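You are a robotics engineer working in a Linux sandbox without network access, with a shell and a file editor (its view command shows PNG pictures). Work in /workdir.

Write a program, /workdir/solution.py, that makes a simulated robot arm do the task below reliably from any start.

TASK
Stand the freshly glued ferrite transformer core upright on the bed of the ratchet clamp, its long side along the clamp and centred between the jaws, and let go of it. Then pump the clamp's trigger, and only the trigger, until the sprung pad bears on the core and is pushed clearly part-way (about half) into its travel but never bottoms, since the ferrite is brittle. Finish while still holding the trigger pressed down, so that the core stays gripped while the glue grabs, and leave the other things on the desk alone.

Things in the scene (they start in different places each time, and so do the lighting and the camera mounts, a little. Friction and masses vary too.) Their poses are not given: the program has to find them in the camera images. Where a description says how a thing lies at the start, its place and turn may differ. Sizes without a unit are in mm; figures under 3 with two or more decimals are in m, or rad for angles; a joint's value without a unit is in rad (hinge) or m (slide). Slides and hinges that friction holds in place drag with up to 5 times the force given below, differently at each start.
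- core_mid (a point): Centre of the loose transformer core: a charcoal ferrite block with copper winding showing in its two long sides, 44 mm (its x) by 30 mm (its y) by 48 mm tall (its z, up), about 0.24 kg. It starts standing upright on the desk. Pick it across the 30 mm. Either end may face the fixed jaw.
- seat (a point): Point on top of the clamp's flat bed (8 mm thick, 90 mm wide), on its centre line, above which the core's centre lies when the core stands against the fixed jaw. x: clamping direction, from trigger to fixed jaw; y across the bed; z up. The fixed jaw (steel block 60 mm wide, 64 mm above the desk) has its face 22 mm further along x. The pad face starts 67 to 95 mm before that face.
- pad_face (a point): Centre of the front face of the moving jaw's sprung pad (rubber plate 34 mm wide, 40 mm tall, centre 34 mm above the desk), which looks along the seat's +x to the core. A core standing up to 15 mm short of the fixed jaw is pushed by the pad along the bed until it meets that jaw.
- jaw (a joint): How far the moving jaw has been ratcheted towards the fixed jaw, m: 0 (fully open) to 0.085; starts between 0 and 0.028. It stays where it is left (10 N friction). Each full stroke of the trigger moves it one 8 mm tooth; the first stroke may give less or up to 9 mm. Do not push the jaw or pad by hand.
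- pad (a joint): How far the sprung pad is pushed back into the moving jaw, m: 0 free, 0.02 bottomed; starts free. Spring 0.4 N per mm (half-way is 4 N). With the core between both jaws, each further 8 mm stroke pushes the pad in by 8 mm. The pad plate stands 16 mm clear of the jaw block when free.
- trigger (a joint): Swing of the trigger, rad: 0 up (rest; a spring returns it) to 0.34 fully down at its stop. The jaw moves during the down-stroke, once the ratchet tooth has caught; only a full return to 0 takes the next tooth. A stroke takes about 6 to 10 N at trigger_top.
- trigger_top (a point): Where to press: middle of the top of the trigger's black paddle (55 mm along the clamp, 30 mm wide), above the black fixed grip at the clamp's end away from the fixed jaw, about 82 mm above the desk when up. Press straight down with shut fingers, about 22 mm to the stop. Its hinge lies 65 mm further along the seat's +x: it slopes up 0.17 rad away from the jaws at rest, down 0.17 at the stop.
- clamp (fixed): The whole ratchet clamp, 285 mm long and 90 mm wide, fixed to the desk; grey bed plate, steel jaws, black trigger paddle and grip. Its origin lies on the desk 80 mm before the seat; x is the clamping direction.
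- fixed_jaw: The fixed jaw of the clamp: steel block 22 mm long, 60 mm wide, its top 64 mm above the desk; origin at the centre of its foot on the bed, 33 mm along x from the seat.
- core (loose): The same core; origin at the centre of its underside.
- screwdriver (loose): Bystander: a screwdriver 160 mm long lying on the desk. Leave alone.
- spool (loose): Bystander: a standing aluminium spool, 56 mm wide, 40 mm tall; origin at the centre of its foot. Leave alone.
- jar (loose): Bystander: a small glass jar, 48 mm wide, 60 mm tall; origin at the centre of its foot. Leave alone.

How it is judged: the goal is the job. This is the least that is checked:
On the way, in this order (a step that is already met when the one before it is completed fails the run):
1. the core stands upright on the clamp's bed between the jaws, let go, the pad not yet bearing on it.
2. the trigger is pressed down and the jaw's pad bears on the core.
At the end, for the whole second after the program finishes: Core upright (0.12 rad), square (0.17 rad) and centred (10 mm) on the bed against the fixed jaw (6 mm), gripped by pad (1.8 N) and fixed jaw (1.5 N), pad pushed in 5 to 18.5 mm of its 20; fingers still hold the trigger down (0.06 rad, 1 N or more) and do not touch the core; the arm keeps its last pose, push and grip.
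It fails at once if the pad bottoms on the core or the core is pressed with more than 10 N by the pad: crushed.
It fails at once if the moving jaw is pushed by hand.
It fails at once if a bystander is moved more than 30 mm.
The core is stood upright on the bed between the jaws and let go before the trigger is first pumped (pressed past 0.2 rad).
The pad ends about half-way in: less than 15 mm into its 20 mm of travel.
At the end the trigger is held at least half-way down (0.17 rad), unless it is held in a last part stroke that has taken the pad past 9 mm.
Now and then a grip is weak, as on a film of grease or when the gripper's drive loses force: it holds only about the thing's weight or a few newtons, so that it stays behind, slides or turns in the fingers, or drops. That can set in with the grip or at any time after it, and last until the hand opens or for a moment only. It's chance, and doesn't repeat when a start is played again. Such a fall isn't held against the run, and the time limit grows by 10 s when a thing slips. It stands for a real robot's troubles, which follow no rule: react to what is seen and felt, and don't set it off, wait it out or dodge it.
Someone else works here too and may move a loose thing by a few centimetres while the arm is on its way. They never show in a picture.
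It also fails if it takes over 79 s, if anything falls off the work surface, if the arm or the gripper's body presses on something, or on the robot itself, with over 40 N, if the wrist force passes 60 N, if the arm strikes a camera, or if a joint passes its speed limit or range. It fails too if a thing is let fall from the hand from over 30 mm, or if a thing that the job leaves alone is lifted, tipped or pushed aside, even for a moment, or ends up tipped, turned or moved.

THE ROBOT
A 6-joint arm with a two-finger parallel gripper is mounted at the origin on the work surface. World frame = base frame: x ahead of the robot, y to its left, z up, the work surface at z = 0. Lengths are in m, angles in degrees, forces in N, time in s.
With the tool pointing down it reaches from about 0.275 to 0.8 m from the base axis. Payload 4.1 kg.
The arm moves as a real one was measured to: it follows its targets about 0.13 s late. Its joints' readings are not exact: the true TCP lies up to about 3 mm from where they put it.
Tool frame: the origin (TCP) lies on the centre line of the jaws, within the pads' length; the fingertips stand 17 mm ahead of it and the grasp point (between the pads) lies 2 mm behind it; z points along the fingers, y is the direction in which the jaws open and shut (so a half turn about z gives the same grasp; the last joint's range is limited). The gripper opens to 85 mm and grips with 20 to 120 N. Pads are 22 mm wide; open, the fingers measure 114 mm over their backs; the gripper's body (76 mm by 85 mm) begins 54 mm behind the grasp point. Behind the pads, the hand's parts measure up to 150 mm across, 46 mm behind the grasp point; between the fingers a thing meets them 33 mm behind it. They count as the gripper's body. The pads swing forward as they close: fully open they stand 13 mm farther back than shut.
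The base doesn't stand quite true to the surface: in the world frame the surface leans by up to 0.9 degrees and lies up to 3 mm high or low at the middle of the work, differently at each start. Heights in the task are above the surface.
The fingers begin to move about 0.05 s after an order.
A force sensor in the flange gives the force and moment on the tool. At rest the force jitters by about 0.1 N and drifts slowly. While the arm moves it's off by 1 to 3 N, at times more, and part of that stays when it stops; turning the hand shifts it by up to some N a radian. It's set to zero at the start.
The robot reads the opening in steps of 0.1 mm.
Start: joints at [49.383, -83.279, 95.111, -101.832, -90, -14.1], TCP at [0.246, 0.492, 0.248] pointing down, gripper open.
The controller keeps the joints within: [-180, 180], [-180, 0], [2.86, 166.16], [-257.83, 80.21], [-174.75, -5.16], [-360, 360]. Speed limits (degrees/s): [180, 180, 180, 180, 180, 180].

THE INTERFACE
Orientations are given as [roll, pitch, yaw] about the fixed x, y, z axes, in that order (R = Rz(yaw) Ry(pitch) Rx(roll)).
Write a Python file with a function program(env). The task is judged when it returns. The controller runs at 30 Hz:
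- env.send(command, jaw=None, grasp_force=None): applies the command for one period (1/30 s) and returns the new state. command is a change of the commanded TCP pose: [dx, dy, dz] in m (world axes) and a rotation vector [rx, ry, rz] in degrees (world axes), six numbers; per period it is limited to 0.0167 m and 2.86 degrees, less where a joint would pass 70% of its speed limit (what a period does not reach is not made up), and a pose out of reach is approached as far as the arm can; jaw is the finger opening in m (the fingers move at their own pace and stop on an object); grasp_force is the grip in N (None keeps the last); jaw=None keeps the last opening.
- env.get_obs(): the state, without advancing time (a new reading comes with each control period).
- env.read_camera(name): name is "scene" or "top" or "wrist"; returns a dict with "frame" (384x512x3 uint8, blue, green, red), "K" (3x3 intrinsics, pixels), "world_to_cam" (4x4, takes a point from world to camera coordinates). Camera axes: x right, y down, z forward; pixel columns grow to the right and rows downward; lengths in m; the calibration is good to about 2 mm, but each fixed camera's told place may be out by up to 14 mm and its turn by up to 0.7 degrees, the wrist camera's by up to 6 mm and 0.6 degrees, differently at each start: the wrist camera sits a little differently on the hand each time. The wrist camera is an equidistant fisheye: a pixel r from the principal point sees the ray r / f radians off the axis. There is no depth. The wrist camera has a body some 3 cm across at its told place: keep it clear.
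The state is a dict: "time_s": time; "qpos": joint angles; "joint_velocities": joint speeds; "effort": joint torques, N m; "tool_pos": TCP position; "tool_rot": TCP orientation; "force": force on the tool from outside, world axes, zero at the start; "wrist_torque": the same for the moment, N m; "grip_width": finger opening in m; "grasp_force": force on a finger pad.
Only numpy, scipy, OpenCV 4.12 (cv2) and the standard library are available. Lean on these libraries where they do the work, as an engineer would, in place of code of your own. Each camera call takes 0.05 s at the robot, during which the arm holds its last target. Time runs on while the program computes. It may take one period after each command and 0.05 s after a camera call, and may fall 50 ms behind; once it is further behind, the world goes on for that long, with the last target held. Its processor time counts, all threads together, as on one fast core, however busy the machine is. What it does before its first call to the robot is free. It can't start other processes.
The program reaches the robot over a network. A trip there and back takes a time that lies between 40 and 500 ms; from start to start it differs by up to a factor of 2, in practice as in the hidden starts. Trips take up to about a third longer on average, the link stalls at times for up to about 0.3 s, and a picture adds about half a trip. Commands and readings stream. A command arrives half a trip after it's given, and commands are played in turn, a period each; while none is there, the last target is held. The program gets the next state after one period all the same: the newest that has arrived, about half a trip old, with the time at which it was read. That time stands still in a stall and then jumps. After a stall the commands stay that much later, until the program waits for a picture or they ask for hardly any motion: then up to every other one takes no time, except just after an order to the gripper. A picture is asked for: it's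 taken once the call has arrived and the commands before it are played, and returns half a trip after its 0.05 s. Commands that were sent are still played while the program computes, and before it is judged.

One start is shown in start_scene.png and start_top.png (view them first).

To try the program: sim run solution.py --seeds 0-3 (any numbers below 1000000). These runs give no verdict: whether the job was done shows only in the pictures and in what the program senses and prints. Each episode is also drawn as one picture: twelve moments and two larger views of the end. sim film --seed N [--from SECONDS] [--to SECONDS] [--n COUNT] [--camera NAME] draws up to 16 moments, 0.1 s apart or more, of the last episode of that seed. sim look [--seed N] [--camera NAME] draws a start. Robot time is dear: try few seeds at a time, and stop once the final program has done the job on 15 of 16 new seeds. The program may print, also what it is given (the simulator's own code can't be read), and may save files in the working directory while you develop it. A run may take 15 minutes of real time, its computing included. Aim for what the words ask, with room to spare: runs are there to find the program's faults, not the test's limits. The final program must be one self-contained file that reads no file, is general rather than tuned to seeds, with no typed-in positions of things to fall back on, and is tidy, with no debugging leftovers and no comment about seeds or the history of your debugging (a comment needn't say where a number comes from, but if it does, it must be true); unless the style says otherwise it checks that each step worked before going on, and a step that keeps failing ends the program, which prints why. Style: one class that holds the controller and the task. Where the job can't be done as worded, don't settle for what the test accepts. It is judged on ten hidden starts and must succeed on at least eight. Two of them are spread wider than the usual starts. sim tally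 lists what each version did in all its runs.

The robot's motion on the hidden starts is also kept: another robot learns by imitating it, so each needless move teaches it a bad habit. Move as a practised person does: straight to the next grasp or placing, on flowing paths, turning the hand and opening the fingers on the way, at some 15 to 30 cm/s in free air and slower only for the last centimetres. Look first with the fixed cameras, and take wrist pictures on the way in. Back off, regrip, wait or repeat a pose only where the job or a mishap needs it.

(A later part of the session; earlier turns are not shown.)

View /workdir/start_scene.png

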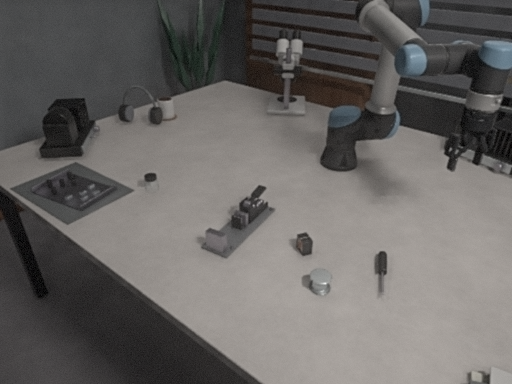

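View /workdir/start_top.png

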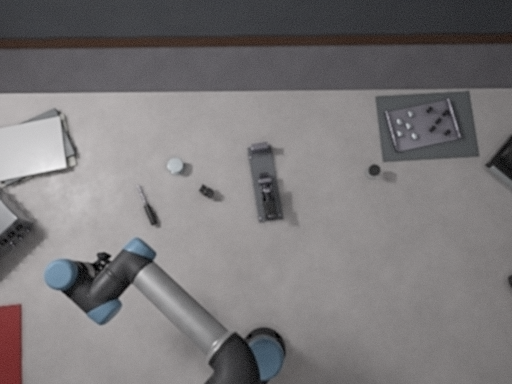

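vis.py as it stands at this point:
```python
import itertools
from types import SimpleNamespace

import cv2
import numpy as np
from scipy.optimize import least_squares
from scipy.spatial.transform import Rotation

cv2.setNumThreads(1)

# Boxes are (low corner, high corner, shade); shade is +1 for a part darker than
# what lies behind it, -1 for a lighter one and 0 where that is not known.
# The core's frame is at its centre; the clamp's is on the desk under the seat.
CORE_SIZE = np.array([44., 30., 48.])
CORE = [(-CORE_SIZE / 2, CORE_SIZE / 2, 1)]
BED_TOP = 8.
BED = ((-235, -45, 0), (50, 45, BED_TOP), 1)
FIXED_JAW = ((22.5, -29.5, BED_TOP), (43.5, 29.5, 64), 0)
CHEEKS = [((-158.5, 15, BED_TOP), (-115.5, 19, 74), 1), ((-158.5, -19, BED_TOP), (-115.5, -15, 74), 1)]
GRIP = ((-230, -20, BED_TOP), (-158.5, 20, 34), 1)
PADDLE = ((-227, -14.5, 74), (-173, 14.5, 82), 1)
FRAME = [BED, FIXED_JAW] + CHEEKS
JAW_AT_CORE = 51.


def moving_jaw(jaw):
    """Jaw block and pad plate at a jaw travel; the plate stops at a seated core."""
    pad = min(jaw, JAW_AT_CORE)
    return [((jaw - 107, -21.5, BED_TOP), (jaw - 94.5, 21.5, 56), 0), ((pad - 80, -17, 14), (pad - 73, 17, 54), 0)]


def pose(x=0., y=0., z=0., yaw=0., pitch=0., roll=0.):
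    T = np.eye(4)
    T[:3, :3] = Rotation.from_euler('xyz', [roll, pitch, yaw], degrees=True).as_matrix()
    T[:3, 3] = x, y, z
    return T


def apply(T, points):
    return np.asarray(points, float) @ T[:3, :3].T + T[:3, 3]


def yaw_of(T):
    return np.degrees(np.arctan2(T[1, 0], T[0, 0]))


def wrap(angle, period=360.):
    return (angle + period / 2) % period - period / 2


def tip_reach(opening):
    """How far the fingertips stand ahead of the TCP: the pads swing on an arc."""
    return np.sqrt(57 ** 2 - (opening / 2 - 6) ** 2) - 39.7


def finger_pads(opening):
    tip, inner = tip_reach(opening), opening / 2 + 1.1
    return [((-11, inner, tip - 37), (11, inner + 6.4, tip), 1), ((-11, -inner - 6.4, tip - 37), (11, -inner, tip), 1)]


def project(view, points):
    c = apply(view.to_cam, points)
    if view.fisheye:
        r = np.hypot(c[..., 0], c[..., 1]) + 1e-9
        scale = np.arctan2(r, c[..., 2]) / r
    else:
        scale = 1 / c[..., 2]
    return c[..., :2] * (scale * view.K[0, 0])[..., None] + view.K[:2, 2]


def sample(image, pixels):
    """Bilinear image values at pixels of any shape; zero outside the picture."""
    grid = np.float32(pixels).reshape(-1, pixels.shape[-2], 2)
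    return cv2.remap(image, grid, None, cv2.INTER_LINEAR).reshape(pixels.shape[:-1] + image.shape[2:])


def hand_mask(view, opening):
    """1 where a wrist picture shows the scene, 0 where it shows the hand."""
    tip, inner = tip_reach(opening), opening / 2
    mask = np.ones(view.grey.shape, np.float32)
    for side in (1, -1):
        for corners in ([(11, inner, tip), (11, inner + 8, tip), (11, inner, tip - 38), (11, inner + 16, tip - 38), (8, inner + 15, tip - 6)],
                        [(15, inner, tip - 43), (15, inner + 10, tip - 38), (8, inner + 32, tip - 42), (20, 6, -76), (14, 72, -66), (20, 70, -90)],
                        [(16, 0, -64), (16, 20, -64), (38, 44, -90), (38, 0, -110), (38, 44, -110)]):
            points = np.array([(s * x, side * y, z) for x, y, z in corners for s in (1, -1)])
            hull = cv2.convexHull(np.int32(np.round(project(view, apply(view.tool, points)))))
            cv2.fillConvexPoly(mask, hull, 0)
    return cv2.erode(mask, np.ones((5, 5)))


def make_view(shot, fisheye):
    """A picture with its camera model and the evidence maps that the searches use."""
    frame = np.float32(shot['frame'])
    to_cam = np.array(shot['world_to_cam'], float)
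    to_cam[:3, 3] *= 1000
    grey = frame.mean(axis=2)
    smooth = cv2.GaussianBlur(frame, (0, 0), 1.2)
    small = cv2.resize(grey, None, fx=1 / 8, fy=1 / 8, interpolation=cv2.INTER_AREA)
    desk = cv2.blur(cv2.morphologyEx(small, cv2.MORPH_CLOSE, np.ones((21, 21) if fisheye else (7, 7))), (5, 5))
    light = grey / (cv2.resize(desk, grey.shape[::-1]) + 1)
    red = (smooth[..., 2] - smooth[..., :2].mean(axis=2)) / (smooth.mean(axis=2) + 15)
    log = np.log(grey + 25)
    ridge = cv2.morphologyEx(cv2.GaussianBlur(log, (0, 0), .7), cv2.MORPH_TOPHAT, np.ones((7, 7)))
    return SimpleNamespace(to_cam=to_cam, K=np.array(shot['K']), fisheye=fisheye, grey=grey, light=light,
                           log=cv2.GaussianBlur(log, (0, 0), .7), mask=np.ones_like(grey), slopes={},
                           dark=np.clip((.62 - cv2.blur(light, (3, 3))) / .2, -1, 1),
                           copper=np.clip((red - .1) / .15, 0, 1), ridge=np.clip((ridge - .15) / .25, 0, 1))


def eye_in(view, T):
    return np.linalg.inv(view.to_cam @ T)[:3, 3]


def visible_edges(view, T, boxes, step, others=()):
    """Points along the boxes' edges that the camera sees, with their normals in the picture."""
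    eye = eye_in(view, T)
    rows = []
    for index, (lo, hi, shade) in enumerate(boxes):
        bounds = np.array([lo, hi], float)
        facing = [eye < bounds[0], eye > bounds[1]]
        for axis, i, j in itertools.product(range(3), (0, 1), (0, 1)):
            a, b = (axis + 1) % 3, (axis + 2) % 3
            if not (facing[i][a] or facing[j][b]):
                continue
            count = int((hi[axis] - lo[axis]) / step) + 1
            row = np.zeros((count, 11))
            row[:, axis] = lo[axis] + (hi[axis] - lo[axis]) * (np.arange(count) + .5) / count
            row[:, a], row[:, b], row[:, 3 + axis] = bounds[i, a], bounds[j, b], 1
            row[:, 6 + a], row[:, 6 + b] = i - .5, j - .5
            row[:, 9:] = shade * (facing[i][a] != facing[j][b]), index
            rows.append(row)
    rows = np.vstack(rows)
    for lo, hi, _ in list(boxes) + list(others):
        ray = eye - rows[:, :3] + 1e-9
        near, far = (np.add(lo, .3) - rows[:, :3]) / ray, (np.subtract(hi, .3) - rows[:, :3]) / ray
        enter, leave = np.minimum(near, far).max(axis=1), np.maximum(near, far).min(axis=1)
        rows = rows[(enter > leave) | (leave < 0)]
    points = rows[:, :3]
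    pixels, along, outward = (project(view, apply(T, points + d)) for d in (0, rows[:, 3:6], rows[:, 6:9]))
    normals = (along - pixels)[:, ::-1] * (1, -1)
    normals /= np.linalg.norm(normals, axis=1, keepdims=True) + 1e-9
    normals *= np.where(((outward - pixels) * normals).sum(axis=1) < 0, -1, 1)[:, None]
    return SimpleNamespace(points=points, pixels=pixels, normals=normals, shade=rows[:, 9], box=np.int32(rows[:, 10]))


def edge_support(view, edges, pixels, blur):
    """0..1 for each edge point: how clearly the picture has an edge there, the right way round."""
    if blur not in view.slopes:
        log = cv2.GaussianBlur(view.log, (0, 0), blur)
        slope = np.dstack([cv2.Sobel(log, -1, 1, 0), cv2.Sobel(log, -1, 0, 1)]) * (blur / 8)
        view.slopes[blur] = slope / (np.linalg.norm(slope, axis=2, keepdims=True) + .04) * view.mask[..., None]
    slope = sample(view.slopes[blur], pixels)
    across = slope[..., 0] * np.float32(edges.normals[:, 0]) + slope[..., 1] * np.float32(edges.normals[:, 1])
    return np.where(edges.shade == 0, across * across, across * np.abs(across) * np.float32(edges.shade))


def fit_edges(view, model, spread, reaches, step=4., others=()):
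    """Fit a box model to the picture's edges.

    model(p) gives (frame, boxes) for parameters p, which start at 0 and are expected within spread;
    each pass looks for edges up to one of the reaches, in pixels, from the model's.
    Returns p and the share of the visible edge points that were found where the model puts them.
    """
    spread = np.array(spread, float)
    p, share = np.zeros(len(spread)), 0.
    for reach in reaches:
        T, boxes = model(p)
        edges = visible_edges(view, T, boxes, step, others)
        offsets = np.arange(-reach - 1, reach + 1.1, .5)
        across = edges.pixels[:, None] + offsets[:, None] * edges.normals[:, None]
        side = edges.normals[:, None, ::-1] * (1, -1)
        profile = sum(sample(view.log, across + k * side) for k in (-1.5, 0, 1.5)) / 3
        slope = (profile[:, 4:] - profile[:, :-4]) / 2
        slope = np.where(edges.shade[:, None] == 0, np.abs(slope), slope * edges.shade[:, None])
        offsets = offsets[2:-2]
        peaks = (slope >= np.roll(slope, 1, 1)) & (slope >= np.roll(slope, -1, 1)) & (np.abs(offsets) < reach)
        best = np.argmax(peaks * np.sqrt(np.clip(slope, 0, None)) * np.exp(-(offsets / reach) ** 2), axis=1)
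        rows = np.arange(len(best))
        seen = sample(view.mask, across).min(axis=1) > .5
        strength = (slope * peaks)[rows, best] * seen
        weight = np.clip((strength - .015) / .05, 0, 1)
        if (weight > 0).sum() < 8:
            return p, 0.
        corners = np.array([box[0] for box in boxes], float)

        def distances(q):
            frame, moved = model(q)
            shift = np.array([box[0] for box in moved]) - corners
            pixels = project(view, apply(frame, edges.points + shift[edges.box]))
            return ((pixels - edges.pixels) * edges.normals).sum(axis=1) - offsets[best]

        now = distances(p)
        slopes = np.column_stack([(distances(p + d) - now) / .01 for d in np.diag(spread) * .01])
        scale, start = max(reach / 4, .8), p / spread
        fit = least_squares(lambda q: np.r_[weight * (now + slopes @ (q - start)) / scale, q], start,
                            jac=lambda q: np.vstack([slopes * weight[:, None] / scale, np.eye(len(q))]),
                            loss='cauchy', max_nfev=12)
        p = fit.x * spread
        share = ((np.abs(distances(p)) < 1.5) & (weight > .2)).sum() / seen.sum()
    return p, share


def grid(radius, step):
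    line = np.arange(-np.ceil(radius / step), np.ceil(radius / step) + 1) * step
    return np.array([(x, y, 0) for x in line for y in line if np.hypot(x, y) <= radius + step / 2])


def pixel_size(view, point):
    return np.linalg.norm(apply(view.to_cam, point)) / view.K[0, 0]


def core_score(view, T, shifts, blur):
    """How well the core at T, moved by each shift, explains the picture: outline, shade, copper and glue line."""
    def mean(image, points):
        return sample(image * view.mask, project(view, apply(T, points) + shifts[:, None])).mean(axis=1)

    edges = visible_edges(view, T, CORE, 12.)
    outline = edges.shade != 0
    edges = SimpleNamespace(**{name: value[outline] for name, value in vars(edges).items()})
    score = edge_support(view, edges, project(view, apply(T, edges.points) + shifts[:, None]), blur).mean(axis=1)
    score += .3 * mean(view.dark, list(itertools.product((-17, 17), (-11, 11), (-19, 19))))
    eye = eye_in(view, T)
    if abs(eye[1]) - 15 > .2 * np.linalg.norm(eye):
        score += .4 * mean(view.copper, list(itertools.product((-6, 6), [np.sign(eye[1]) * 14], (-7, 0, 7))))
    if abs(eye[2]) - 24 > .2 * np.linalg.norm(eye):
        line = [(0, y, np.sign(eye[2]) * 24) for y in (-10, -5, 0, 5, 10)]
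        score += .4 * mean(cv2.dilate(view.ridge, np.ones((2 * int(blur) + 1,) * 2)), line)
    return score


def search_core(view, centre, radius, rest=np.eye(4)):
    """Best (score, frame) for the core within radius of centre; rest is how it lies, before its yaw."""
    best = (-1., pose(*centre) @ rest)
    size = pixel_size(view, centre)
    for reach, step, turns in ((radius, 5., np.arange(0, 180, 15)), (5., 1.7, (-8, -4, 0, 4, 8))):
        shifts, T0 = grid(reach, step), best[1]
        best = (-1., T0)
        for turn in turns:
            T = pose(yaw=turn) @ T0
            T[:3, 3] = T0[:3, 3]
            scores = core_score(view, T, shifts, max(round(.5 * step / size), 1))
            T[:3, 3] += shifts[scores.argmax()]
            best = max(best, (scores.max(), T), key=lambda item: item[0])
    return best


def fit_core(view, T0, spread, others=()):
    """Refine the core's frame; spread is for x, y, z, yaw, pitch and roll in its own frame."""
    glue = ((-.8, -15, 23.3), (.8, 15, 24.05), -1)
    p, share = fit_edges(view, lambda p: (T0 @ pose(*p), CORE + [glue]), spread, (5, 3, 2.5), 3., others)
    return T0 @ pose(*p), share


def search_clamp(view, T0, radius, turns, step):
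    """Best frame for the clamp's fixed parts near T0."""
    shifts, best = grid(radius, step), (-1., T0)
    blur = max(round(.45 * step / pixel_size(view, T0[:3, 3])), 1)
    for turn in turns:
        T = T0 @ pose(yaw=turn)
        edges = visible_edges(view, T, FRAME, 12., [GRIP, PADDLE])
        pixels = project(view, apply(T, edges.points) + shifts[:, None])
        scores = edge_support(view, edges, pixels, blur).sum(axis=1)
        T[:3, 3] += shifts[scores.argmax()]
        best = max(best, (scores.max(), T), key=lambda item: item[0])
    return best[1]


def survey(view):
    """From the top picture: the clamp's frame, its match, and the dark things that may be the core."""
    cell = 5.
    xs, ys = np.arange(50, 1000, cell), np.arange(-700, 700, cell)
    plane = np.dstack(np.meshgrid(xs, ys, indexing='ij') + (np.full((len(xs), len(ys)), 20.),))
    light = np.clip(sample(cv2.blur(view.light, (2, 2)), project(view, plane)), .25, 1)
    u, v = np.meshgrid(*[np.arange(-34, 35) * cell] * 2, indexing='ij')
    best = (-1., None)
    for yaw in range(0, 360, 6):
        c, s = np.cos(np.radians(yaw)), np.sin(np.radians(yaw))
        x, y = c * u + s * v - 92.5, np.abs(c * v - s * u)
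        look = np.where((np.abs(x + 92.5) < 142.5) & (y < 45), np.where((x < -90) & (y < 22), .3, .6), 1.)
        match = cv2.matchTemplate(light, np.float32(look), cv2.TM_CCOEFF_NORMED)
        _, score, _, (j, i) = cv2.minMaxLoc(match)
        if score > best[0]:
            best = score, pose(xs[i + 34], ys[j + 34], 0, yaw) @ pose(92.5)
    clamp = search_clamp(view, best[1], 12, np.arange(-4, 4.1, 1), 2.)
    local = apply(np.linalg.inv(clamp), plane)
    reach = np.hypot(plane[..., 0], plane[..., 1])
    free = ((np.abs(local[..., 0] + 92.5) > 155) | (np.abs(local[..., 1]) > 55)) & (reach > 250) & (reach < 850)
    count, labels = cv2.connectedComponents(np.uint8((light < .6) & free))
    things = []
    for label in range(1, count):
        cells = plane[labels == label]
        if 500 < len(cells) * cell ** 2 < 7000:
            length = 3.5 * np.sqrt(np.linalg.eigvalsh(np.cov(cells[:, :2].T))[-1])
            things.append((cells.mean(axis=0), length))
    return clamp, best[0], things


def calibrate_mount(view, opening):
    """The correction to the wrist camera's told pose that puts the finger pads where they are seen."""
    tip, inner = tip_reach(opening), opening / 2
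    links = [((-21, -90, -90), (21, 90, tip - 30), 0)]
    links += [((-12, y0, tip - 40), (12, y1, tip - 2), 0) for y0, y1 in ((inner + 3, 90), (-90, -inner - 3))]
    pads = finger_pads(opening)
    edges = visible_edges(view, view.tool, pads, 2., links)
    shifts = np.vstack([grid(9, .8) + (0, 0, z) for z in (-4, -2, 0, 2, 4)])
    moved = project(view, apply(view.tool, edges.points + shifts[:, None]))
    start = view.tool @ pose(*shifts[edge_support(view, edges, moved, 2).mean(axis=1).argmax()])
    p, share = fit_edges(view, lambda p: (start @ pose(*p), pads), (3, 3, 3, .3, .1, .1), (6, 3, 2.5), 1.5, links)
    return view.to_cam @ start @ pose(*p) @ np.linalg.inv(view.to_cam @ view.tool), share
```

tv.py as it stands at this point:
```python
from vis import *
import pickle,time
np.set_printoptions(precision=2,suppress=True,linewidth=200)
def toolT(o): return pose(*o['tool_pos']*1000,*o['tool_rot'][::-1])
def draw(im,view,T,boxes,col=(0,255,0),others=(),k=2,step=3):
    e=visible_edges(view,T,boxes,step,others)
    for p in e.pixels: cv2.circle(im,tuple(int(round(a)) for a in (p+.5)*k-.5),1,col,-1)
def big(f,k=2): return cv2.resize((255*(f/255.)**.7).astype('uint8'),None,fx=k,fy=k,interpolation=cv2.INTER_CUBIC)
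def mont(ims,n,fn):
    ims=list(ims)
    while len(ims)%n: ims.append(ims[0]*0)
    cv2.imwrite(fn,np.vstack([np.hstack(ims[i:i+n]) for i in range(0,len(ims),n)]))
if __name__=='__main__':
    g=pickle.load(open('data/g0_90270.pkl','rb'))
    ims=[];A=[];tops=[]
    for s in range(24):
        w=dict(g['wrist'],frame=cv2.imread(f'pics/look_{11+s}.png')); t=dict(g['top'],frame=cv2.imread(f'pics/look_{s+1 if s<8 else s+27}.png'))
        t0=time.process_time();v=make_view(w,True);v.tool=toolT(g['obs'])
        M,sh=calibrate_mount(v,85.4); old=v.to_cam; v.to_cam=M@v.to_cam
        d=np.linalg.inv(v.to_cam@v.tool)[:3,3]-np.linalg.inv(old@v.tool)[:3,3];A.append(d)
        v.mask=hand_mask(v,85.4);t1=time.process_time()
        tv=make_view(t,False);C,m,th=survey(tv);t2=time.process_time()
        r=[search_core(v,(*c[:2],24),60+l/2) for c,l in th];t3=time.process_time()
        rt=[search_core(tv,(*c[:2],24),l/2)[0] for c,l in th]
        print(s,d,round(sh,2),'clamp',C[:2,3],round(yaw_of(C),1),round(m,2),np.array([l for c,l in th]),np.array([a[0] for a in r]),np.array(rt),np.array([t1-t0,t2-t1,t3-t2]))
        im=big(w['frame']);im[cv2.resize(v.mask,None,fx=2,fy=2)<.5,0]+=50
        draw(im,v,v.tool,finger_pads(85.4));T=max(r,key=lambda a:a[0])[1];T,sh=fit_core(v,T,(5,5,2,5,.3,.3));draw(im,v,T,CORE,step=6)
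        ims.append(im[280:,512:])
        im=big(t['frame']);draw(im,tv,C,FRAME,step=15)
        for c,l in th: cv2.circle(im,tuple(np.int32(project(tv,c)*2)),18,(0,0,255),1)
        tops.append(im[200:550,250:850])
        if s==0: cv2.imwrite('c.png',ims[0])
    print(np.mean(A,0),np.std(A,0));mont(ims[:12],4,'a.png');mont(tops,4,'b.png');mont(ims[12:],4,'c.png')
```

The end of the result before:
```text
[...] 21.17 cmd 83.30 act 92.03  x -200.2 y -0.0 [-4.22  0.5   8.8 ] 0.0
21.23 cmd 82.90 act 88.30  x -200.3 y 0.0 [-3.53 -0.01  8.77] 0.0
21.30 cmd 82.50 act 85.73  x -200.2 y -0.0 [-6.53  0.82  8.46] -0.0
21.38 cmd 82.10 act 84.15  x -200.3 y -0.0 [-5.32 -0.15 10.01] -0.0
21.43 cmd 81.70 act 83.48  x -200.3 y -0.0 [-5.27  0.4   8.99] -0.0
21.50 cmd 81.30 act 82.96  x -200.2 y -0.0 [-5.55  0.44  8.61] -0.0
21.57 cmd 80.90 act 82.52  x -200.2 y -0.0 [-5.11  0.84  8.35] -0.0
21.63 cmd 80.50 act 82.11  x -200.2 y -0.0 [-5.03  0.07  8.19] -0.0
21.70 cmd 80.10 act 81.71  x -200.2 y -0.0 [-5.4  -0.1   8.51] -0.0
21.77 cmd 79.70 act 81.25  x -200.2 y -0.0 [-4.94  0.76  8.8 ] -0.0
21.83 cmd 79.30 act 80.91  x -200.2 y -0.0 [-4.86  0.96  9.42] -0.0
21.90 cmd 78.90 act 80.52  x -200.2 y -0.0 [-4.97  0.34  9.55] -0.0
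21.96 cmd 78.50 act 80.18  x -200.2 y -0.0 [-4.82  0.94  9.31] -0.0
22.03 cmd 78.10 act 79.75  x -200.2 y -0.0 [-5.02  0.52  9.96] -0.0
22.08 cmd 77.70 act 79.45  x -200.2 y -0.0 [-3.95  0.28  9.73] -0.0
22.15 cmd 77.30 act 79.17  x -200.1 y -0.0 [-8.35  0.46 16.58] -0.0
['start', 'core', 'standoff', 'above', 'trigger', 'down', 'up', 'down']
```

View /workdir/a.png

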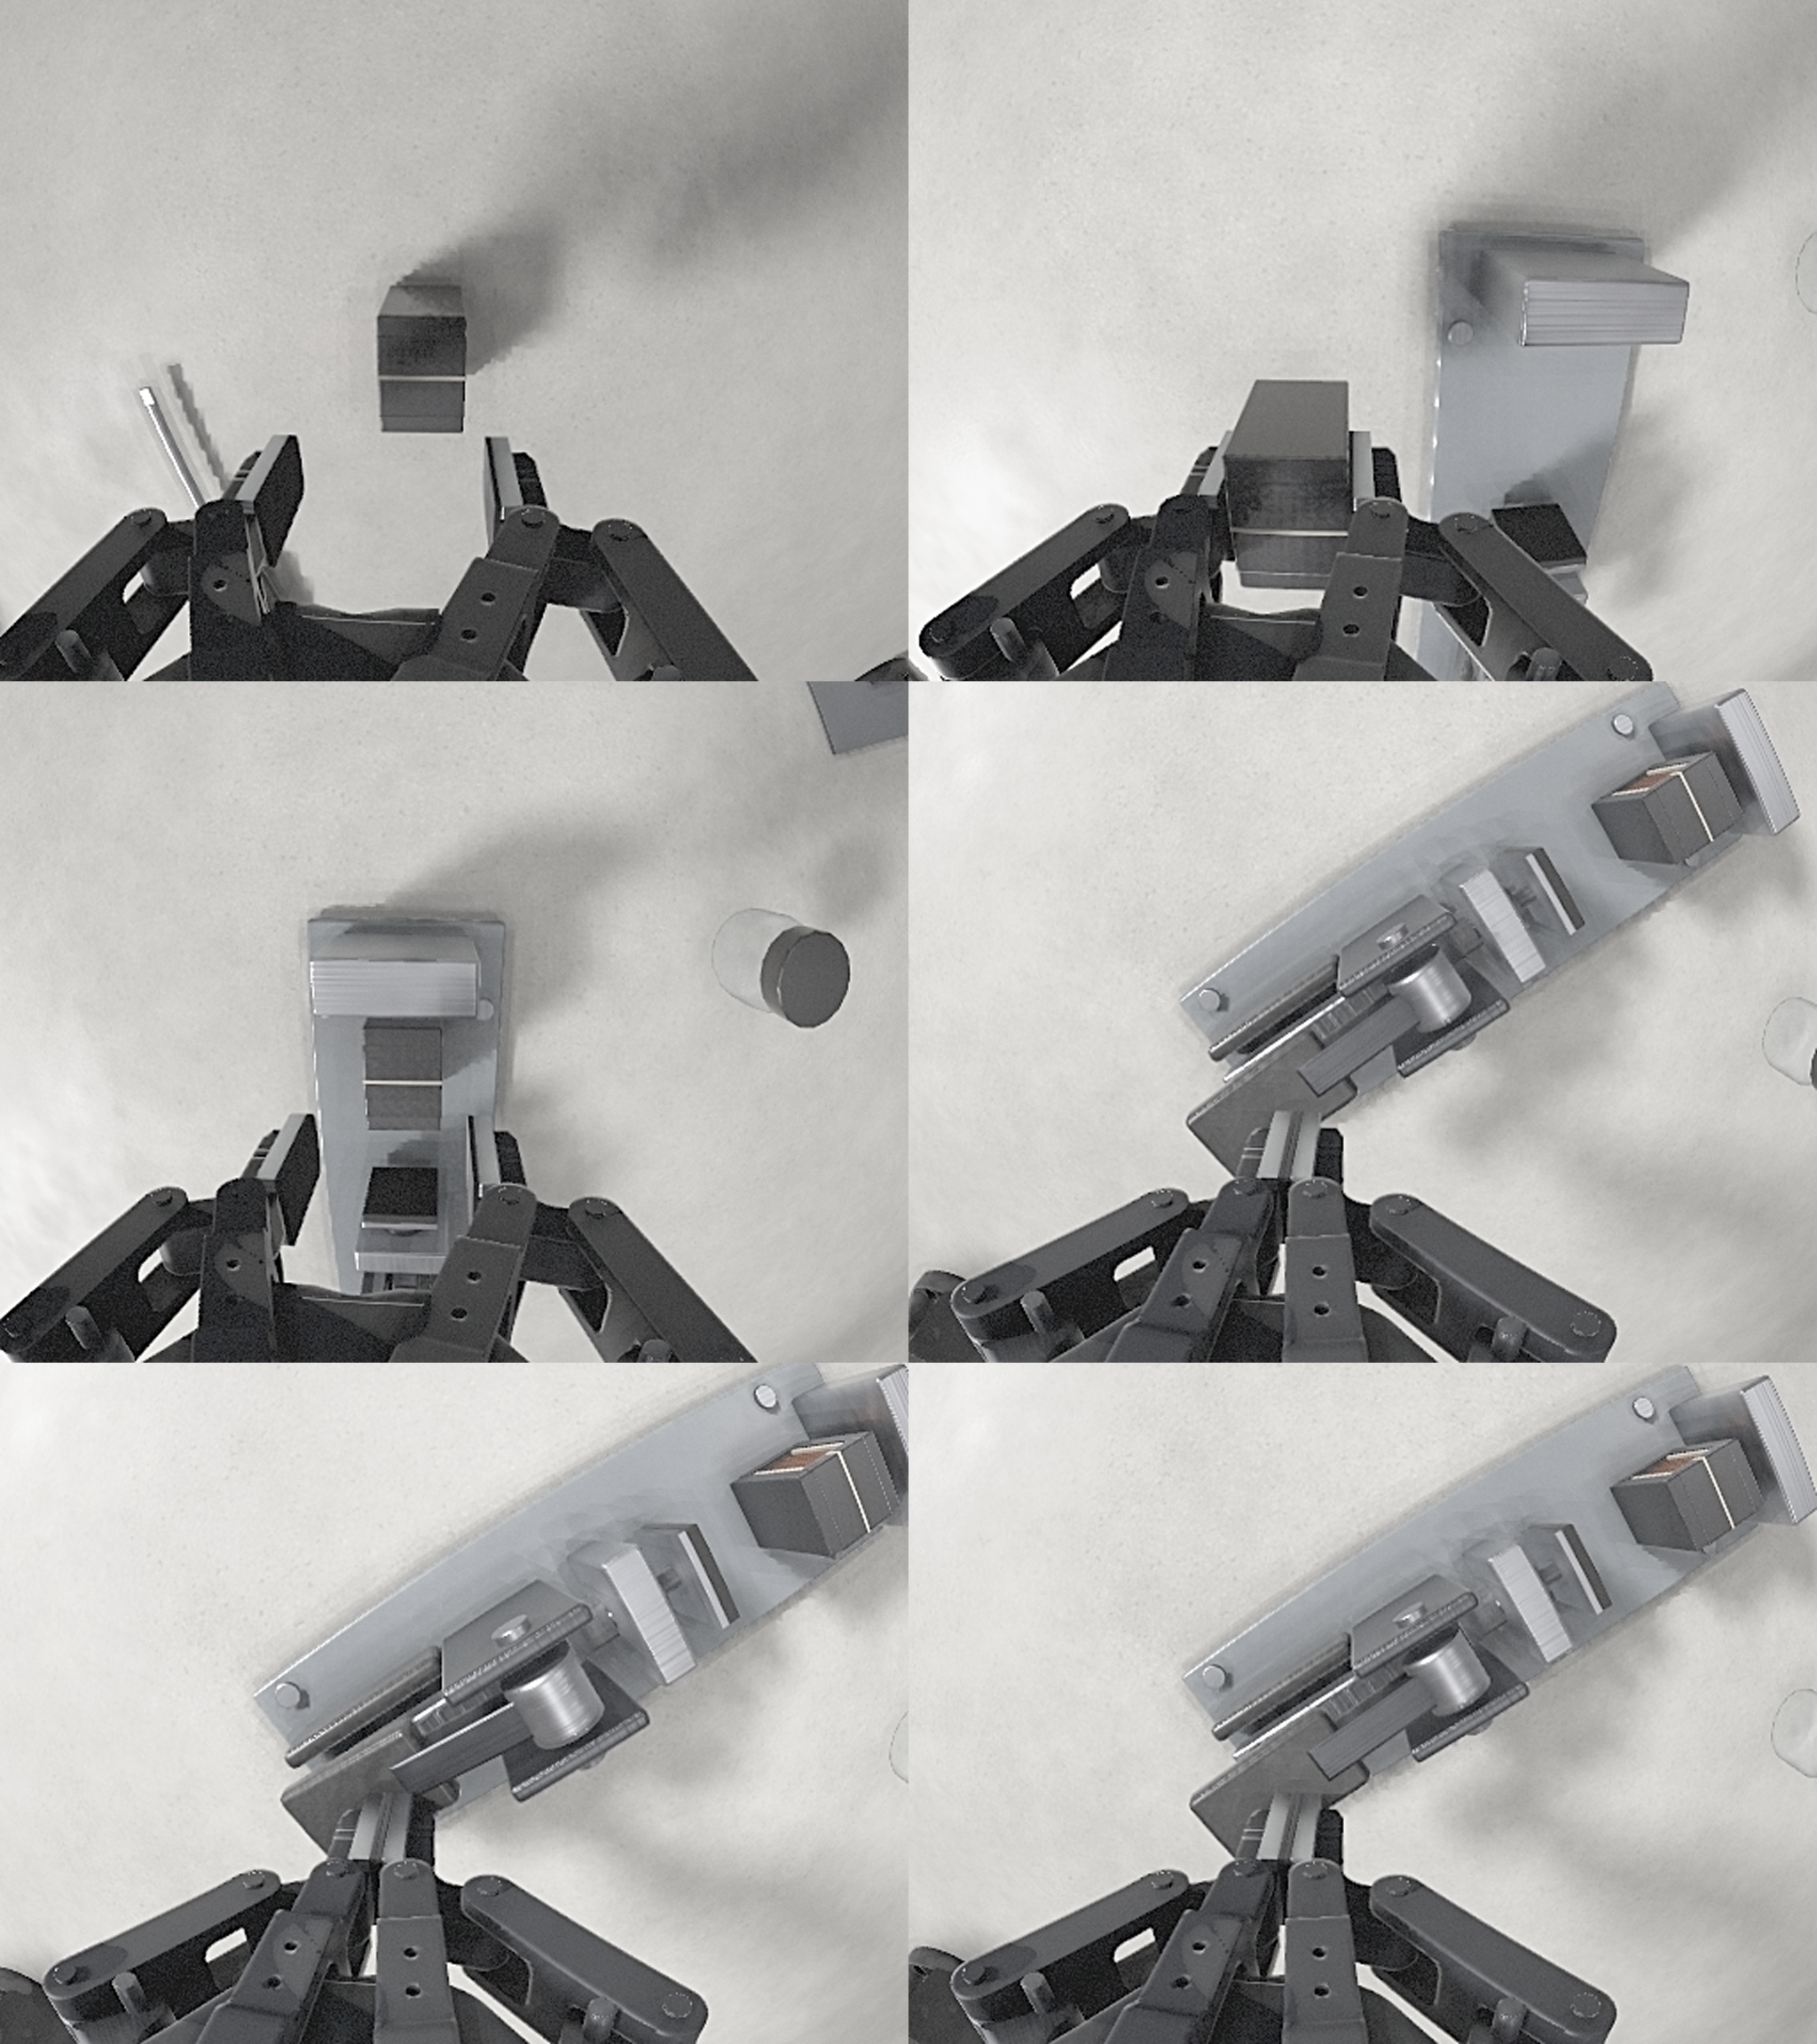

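```bash
cd /workdir; python3 - <<'E'
s=open('vis.py').read()
s=s.replace("def visible_edges(view, T, boxes, step, others=()):","def visible_edges(view, T, boxes, step, others=(), outline=False):")
s=s.replace("""            if not (facing[i][a] or facing[j][b]):
                continue""","""            faces = int(facing[i][a]) + int(facing[j][b])
            if faces == 0 or (outline and faces == 2):
                continue""")
s=s.replace("shade * (facing[i][a] != facing[j][b]), index","shade * (faces == 1), index")
s=s.replace("""    edges = visible_edges(view, T, CORE, 12.)
    outline = edges.shade != 0
    edges = SimpleNamespace(**{name: value[outline] for name, value in vars(edges).items()})
""","""    edges = visible_edges(view, T, CORE, 12., outline=True)
""")
s=s.replace("step=4., others=()):","step, others=(), outline=False):").replace("edges = visible_edges(view, T, boxes, step, others)","edges = visible_edges(view, T, boxes, step, others, outline)")
s=s.replace("pads, 2., links)","pads, 2., links, outline=True)").replace("1.5, links)","1., links, outline=True)")
open('vis.py','w').write(s)
E
cat > tf.py <<'E'
from tv import *
g=pickle.load(open('data/g0_90270.pkl','rb'));A=[];ims=[]
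for s in range(24):
    w=dict(g['wrist'],frame=cv2.imread(f'pics/look_{11+s}.png'));v=make_view(w,True);v.tool=toolT(g['obs'])
    M,sh=calibrate_mount(v,85.4); old=v.to_cam; v.to_cam=M@v.to_cam
    d=np.linalg.inv(v.to_cam@v.tool)[:3,3]-np.linalg.inv(old@v.tool)[:3,3];A.append(d);print(s,d,round(sh,2),round(np.linalg.norm(d),1),Rotation.from_matrix(M[:3,:3]).as_rotvec(degrees=True))
    im=big(w['frame'],5);e=visible_edges(v,v.tool,finger_pads(85.4),2,outline=True)
    for p in e.pixels: cv2.circle(im,tuple(int(round(a)) for a in (p+.5)*5-.5),1,(0,255,0),-1)
    ims.append(np.hstack([im[1150:1650,450:800],im[1150:1650,1420:1750]]))
print(np.mean(A,0),np.std(A,0));mont(ims[:9],3,'a.png')
E
python3 tf.py
```

View /workdir/a.png

```text
0 [ 7.13 -0.94 -0.38] 0.95 7.2 [ 0.    0.11 -0.37]
1 [ 6.21  4.73 -1.3 ] 0.97 7.9 [ 0.    0.05 -0.17]
2 [ 8.61 -0.64 -3.45] 0.97 9.3 [ 0.   -0.03  0.11]
3 [ 3.44  0.53 -0.  ] 1.0 3.5 [ 0.    0.06 -0.21]
4 [ 2.88  0.66 -7.32] 0.97 7.9 [ 0.    0.09 -0.3 ]
5 [-0.44 -1.51 -5.26] 0.94 5.5 [ 0.   -0.07  0.25]
6 [ 3.88 -1.32  2.1 ] 0.97 4.6 [ 0.    0.05 -0.19]
7 [ 4.06  2.5  -1.18] 1.0 4.9 [ 0.    0.1  -0.32]
8 [ 5.59  1.94 -1.53] 0.95 6.1 [ 0.   -0.1   0.35]
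9 [ 3.96 -2.04 -1.23] 1.0 4.6 [ 0.    0.02 -0.06]
10 [ 7.54  4.62 -5.06] 1.0 10.2 [ 0.    0.07 -0.24]
11 [ 9.27 -1.85 -4.91] 1.0 10.7 [ 0.   -0.06  0.22]
12 [1.66 0.79 1.31] 0.97 2.3 [ 0.   -0.01  0.03]
13 [ 4.14 -2.93 -0.44] 0.97 5.1 [ 0.   -0.02  0.08]
14 [ 6.49 -0.89 -1.41] 0.97 6.7 [ 0.    0.03 -0.11]
15 [2.71 5.87 1.46] 1.0 6.6 [ 0.    0.01 -0.02]
16 [7.27 1.29 0.51] 1.0 7.4 [ 0.   -0.02  0.07]
17 [0.03 1.04 1.05] 0.97 1.5 [ 0.   -0.07  0.23]
18 [ 7.22 -0.85  1.86] 0.98 7.5 [ 0.   -0.04  0.16]
19 [ 5.45  3.13 -2.6 ] 0.97 6.8 [ 0.   -0.07  0.23]
20 [ 3.68  0.42 -0.46] 0.97 3.7 [ 0.    0.05 -0.19]
21 [ 2.16  0.25 -1.53] 0.97 2.7 [ 0.    0.01 -0.04]
22 [ 6.15 -0.01 -4.51] 1.0 7.6 [ 0.    0.08 -0.28]
23 [ 5.17 -0.46  2.38] 0.97 5.7 [ 0.   -0.03  0.12]
[ 4.76  0.6  -1.33] [2.48 2.21 2.57]
```

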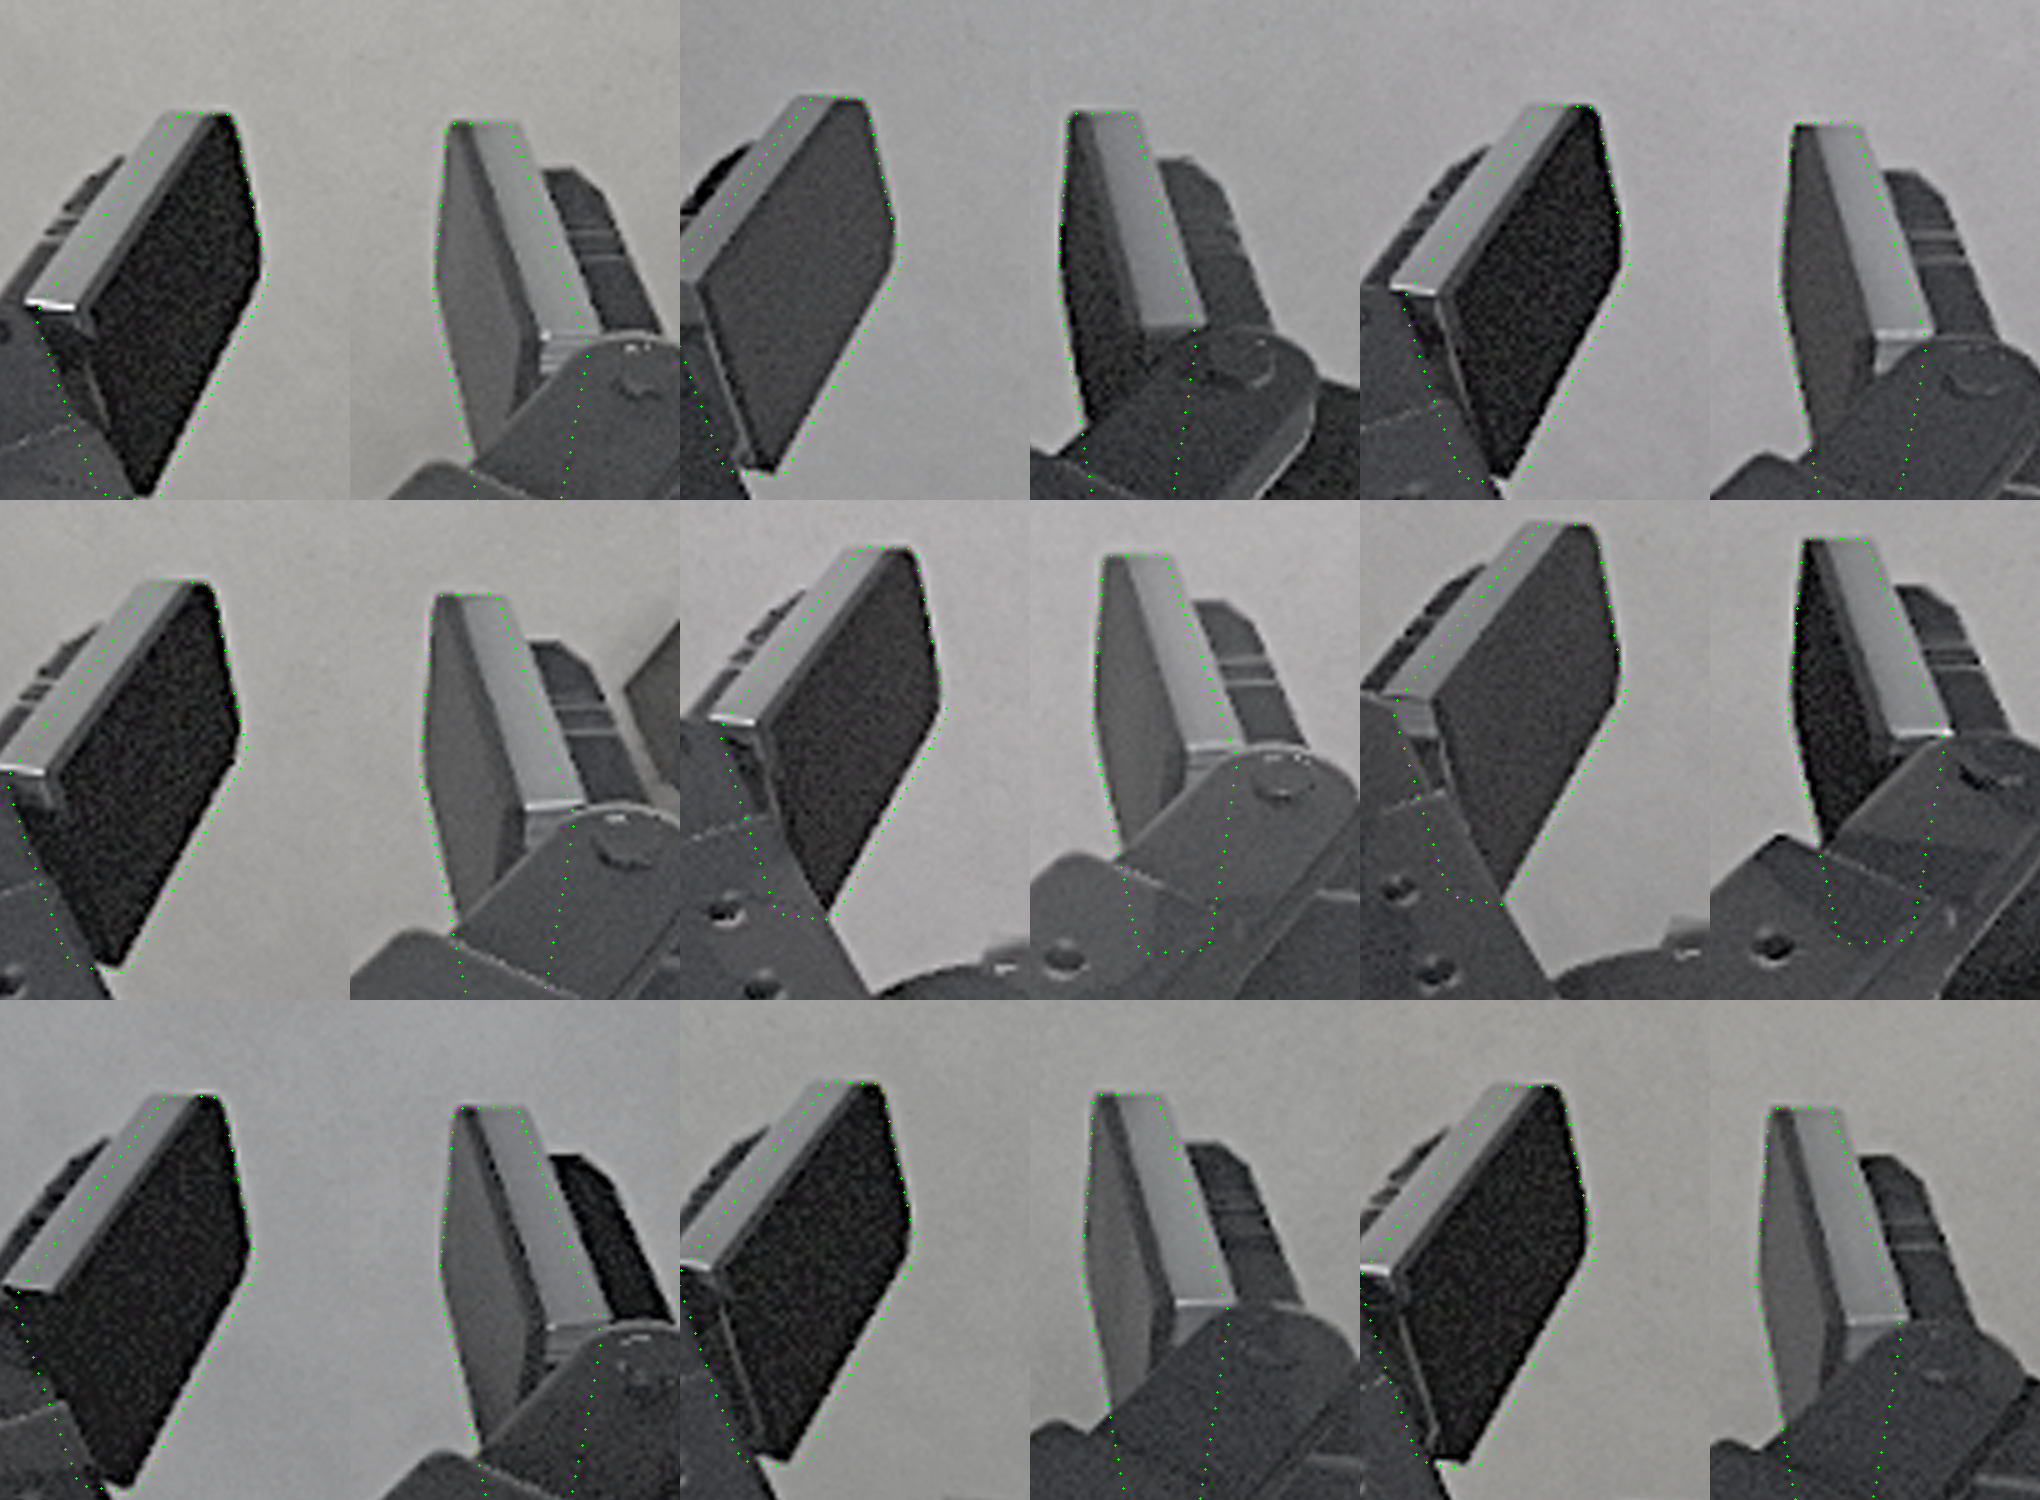

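```bash
cd /workdir; for s in $(seq 24 59); do sim look --seed $s --camera wrist; done | tail -1; cat > tf2.py <<'E'
from tv import *
from scipy.sparse import lil_matrix
g=pickle.load(open('data/g0_90270.pkl','rb'));D=[];X=[]
tool=toolT(g['obs'])
def pts(G):
    xf,xb,tip,inner,splay,yo=G;P=[];Tn=[]
    for s in(1,-1):
        for x in np.linspace(-8.5,8.5,12): P.append((x,s*inner+yo,tip));Tn.append((1,0,0))
        for d in np.linspace(3,30 if s<0 else 22,14): P.append((xb,s*(inner+splay*d/30)+yo,tip-d));Tn.append((0,0,1))
        for y in np.linspace(1,5.5,6): P.append((xf,s*(inner+y)+yo,tip));Tn.append((0,1,0))
    return np.array(P),np.array(Tn)
def pr(v,m,P): return project(v,apply(tool@np.linalg.inv(pose(*m)),P))
G=np.array([11,-11,4,43.8,0,0]);V=[]
for i in list(range(11,35))+list(range(51,87)):
    w=dict(g['wrist'],frame=cv2.imread(f'pics/look_{i}.png'));v=make_view(w,True);v.tool=tool
    M,sh=calibrate_mount(v,85.4);d=np.linalg.inv(M@v.to_cam@tool)[:3,3]-np.linalg.inv(v.to_cam@tool)[:3,3]
    V.append(v);X.append([*d,0])
X=np.array(X)
for it,R in enumerate((4,3,2)):
    D=[]
    for v,m in zip(V,X):
        P,Tn=pts(G);p=pr(v,m,P);n=(pr(v,m,P+Tn)-p)[:,::-1]*(1,-1);n/=np.linalg.norm(n,axis=1)[:,None]
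        o=np.arange(-R,R+.01,.25);f=lambda k:sample(cv2.GaussianBlur(v.grey,(0,0),.7),p[:,None]+(o+k)[:,None]*n[:,None])
        sl=np.abs(f(.8)-f(-.8));D.append((p+o[sl.argmax(1)][:,None]*n,n))
    def res(x):
        P,_=pts(x[:6]);m=x[6:].reshape(-1,4)
        return np.concatenate([((pr(v,a,P)-q)*n).sum(1) for v,a,(q,n) in zip(V,m,D)]+[m.mean(0)*100,[(x[0]+x[1])*.0,x[5]*0]])
    f=least_squares(res,np.r_[G,X.ravel()],loss='soft_l1',f_scale=.5,max_nfev=12);G=f.x[:6];X=f.x[6:].reshape(-1,4)
    print(G,np.median(np.abs(f.fun)),X.std(0),np.abs(X).max(0),X[0])
print(np.median(f.fun[:64*60].reshape(60,64),0))
E
python3 tf2.py
```

```text
picture: /workdir/pics/look_86.png
[  9.63 -10.33   4.44  43.1   -0.04  -0.81] 0.11004552909779554 [2.84 2.2  2.8  0.29] [6.35 5.11 4.93 0.53] [ 4.61 -2.6   2.17  0.51]
[  8.72 -11.1    3.62  42.84  -0.05  -0.34] 0.057798864903159775 [2.83 2.19 2.77 0.3 ] [5.57 4.97 4.87 0.59] [ 3.21 -2.25  2.16  0.48]
[ 19.85   2.89 -16.2   36.35  -0.04   2.77] 0.04900481013902175 [2.4  1.84 2.35 0.29] [4.73 4.21 4.14 0.56] [ 2.79 -2.02  1.76  0.48]
[ 0.06  0.01 -0.    0.   -0.01 -0.02 -0.02 -0.02 -0.02 -0.03 -0.01  0.28  0.2  -0.   -0.   -0.01 -0.    0.    0.   -0.    0.    0.    0.    0.01  0.02  0.01 -0.03  0.01  0.01 -0.   -0.   -0.   -0.37
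 -0.02  0.07  0.02  0.03  0.01  0.05  0.03  0.06  0.06  0.   -0.75 -0.25  0.   -0.    0.01 -0.    0.    0.    0.    0.   -0.    0.   -0.01 -0.   -0.01  0.01 -0.04  0.01  0.21  0.08 -0.07]
```

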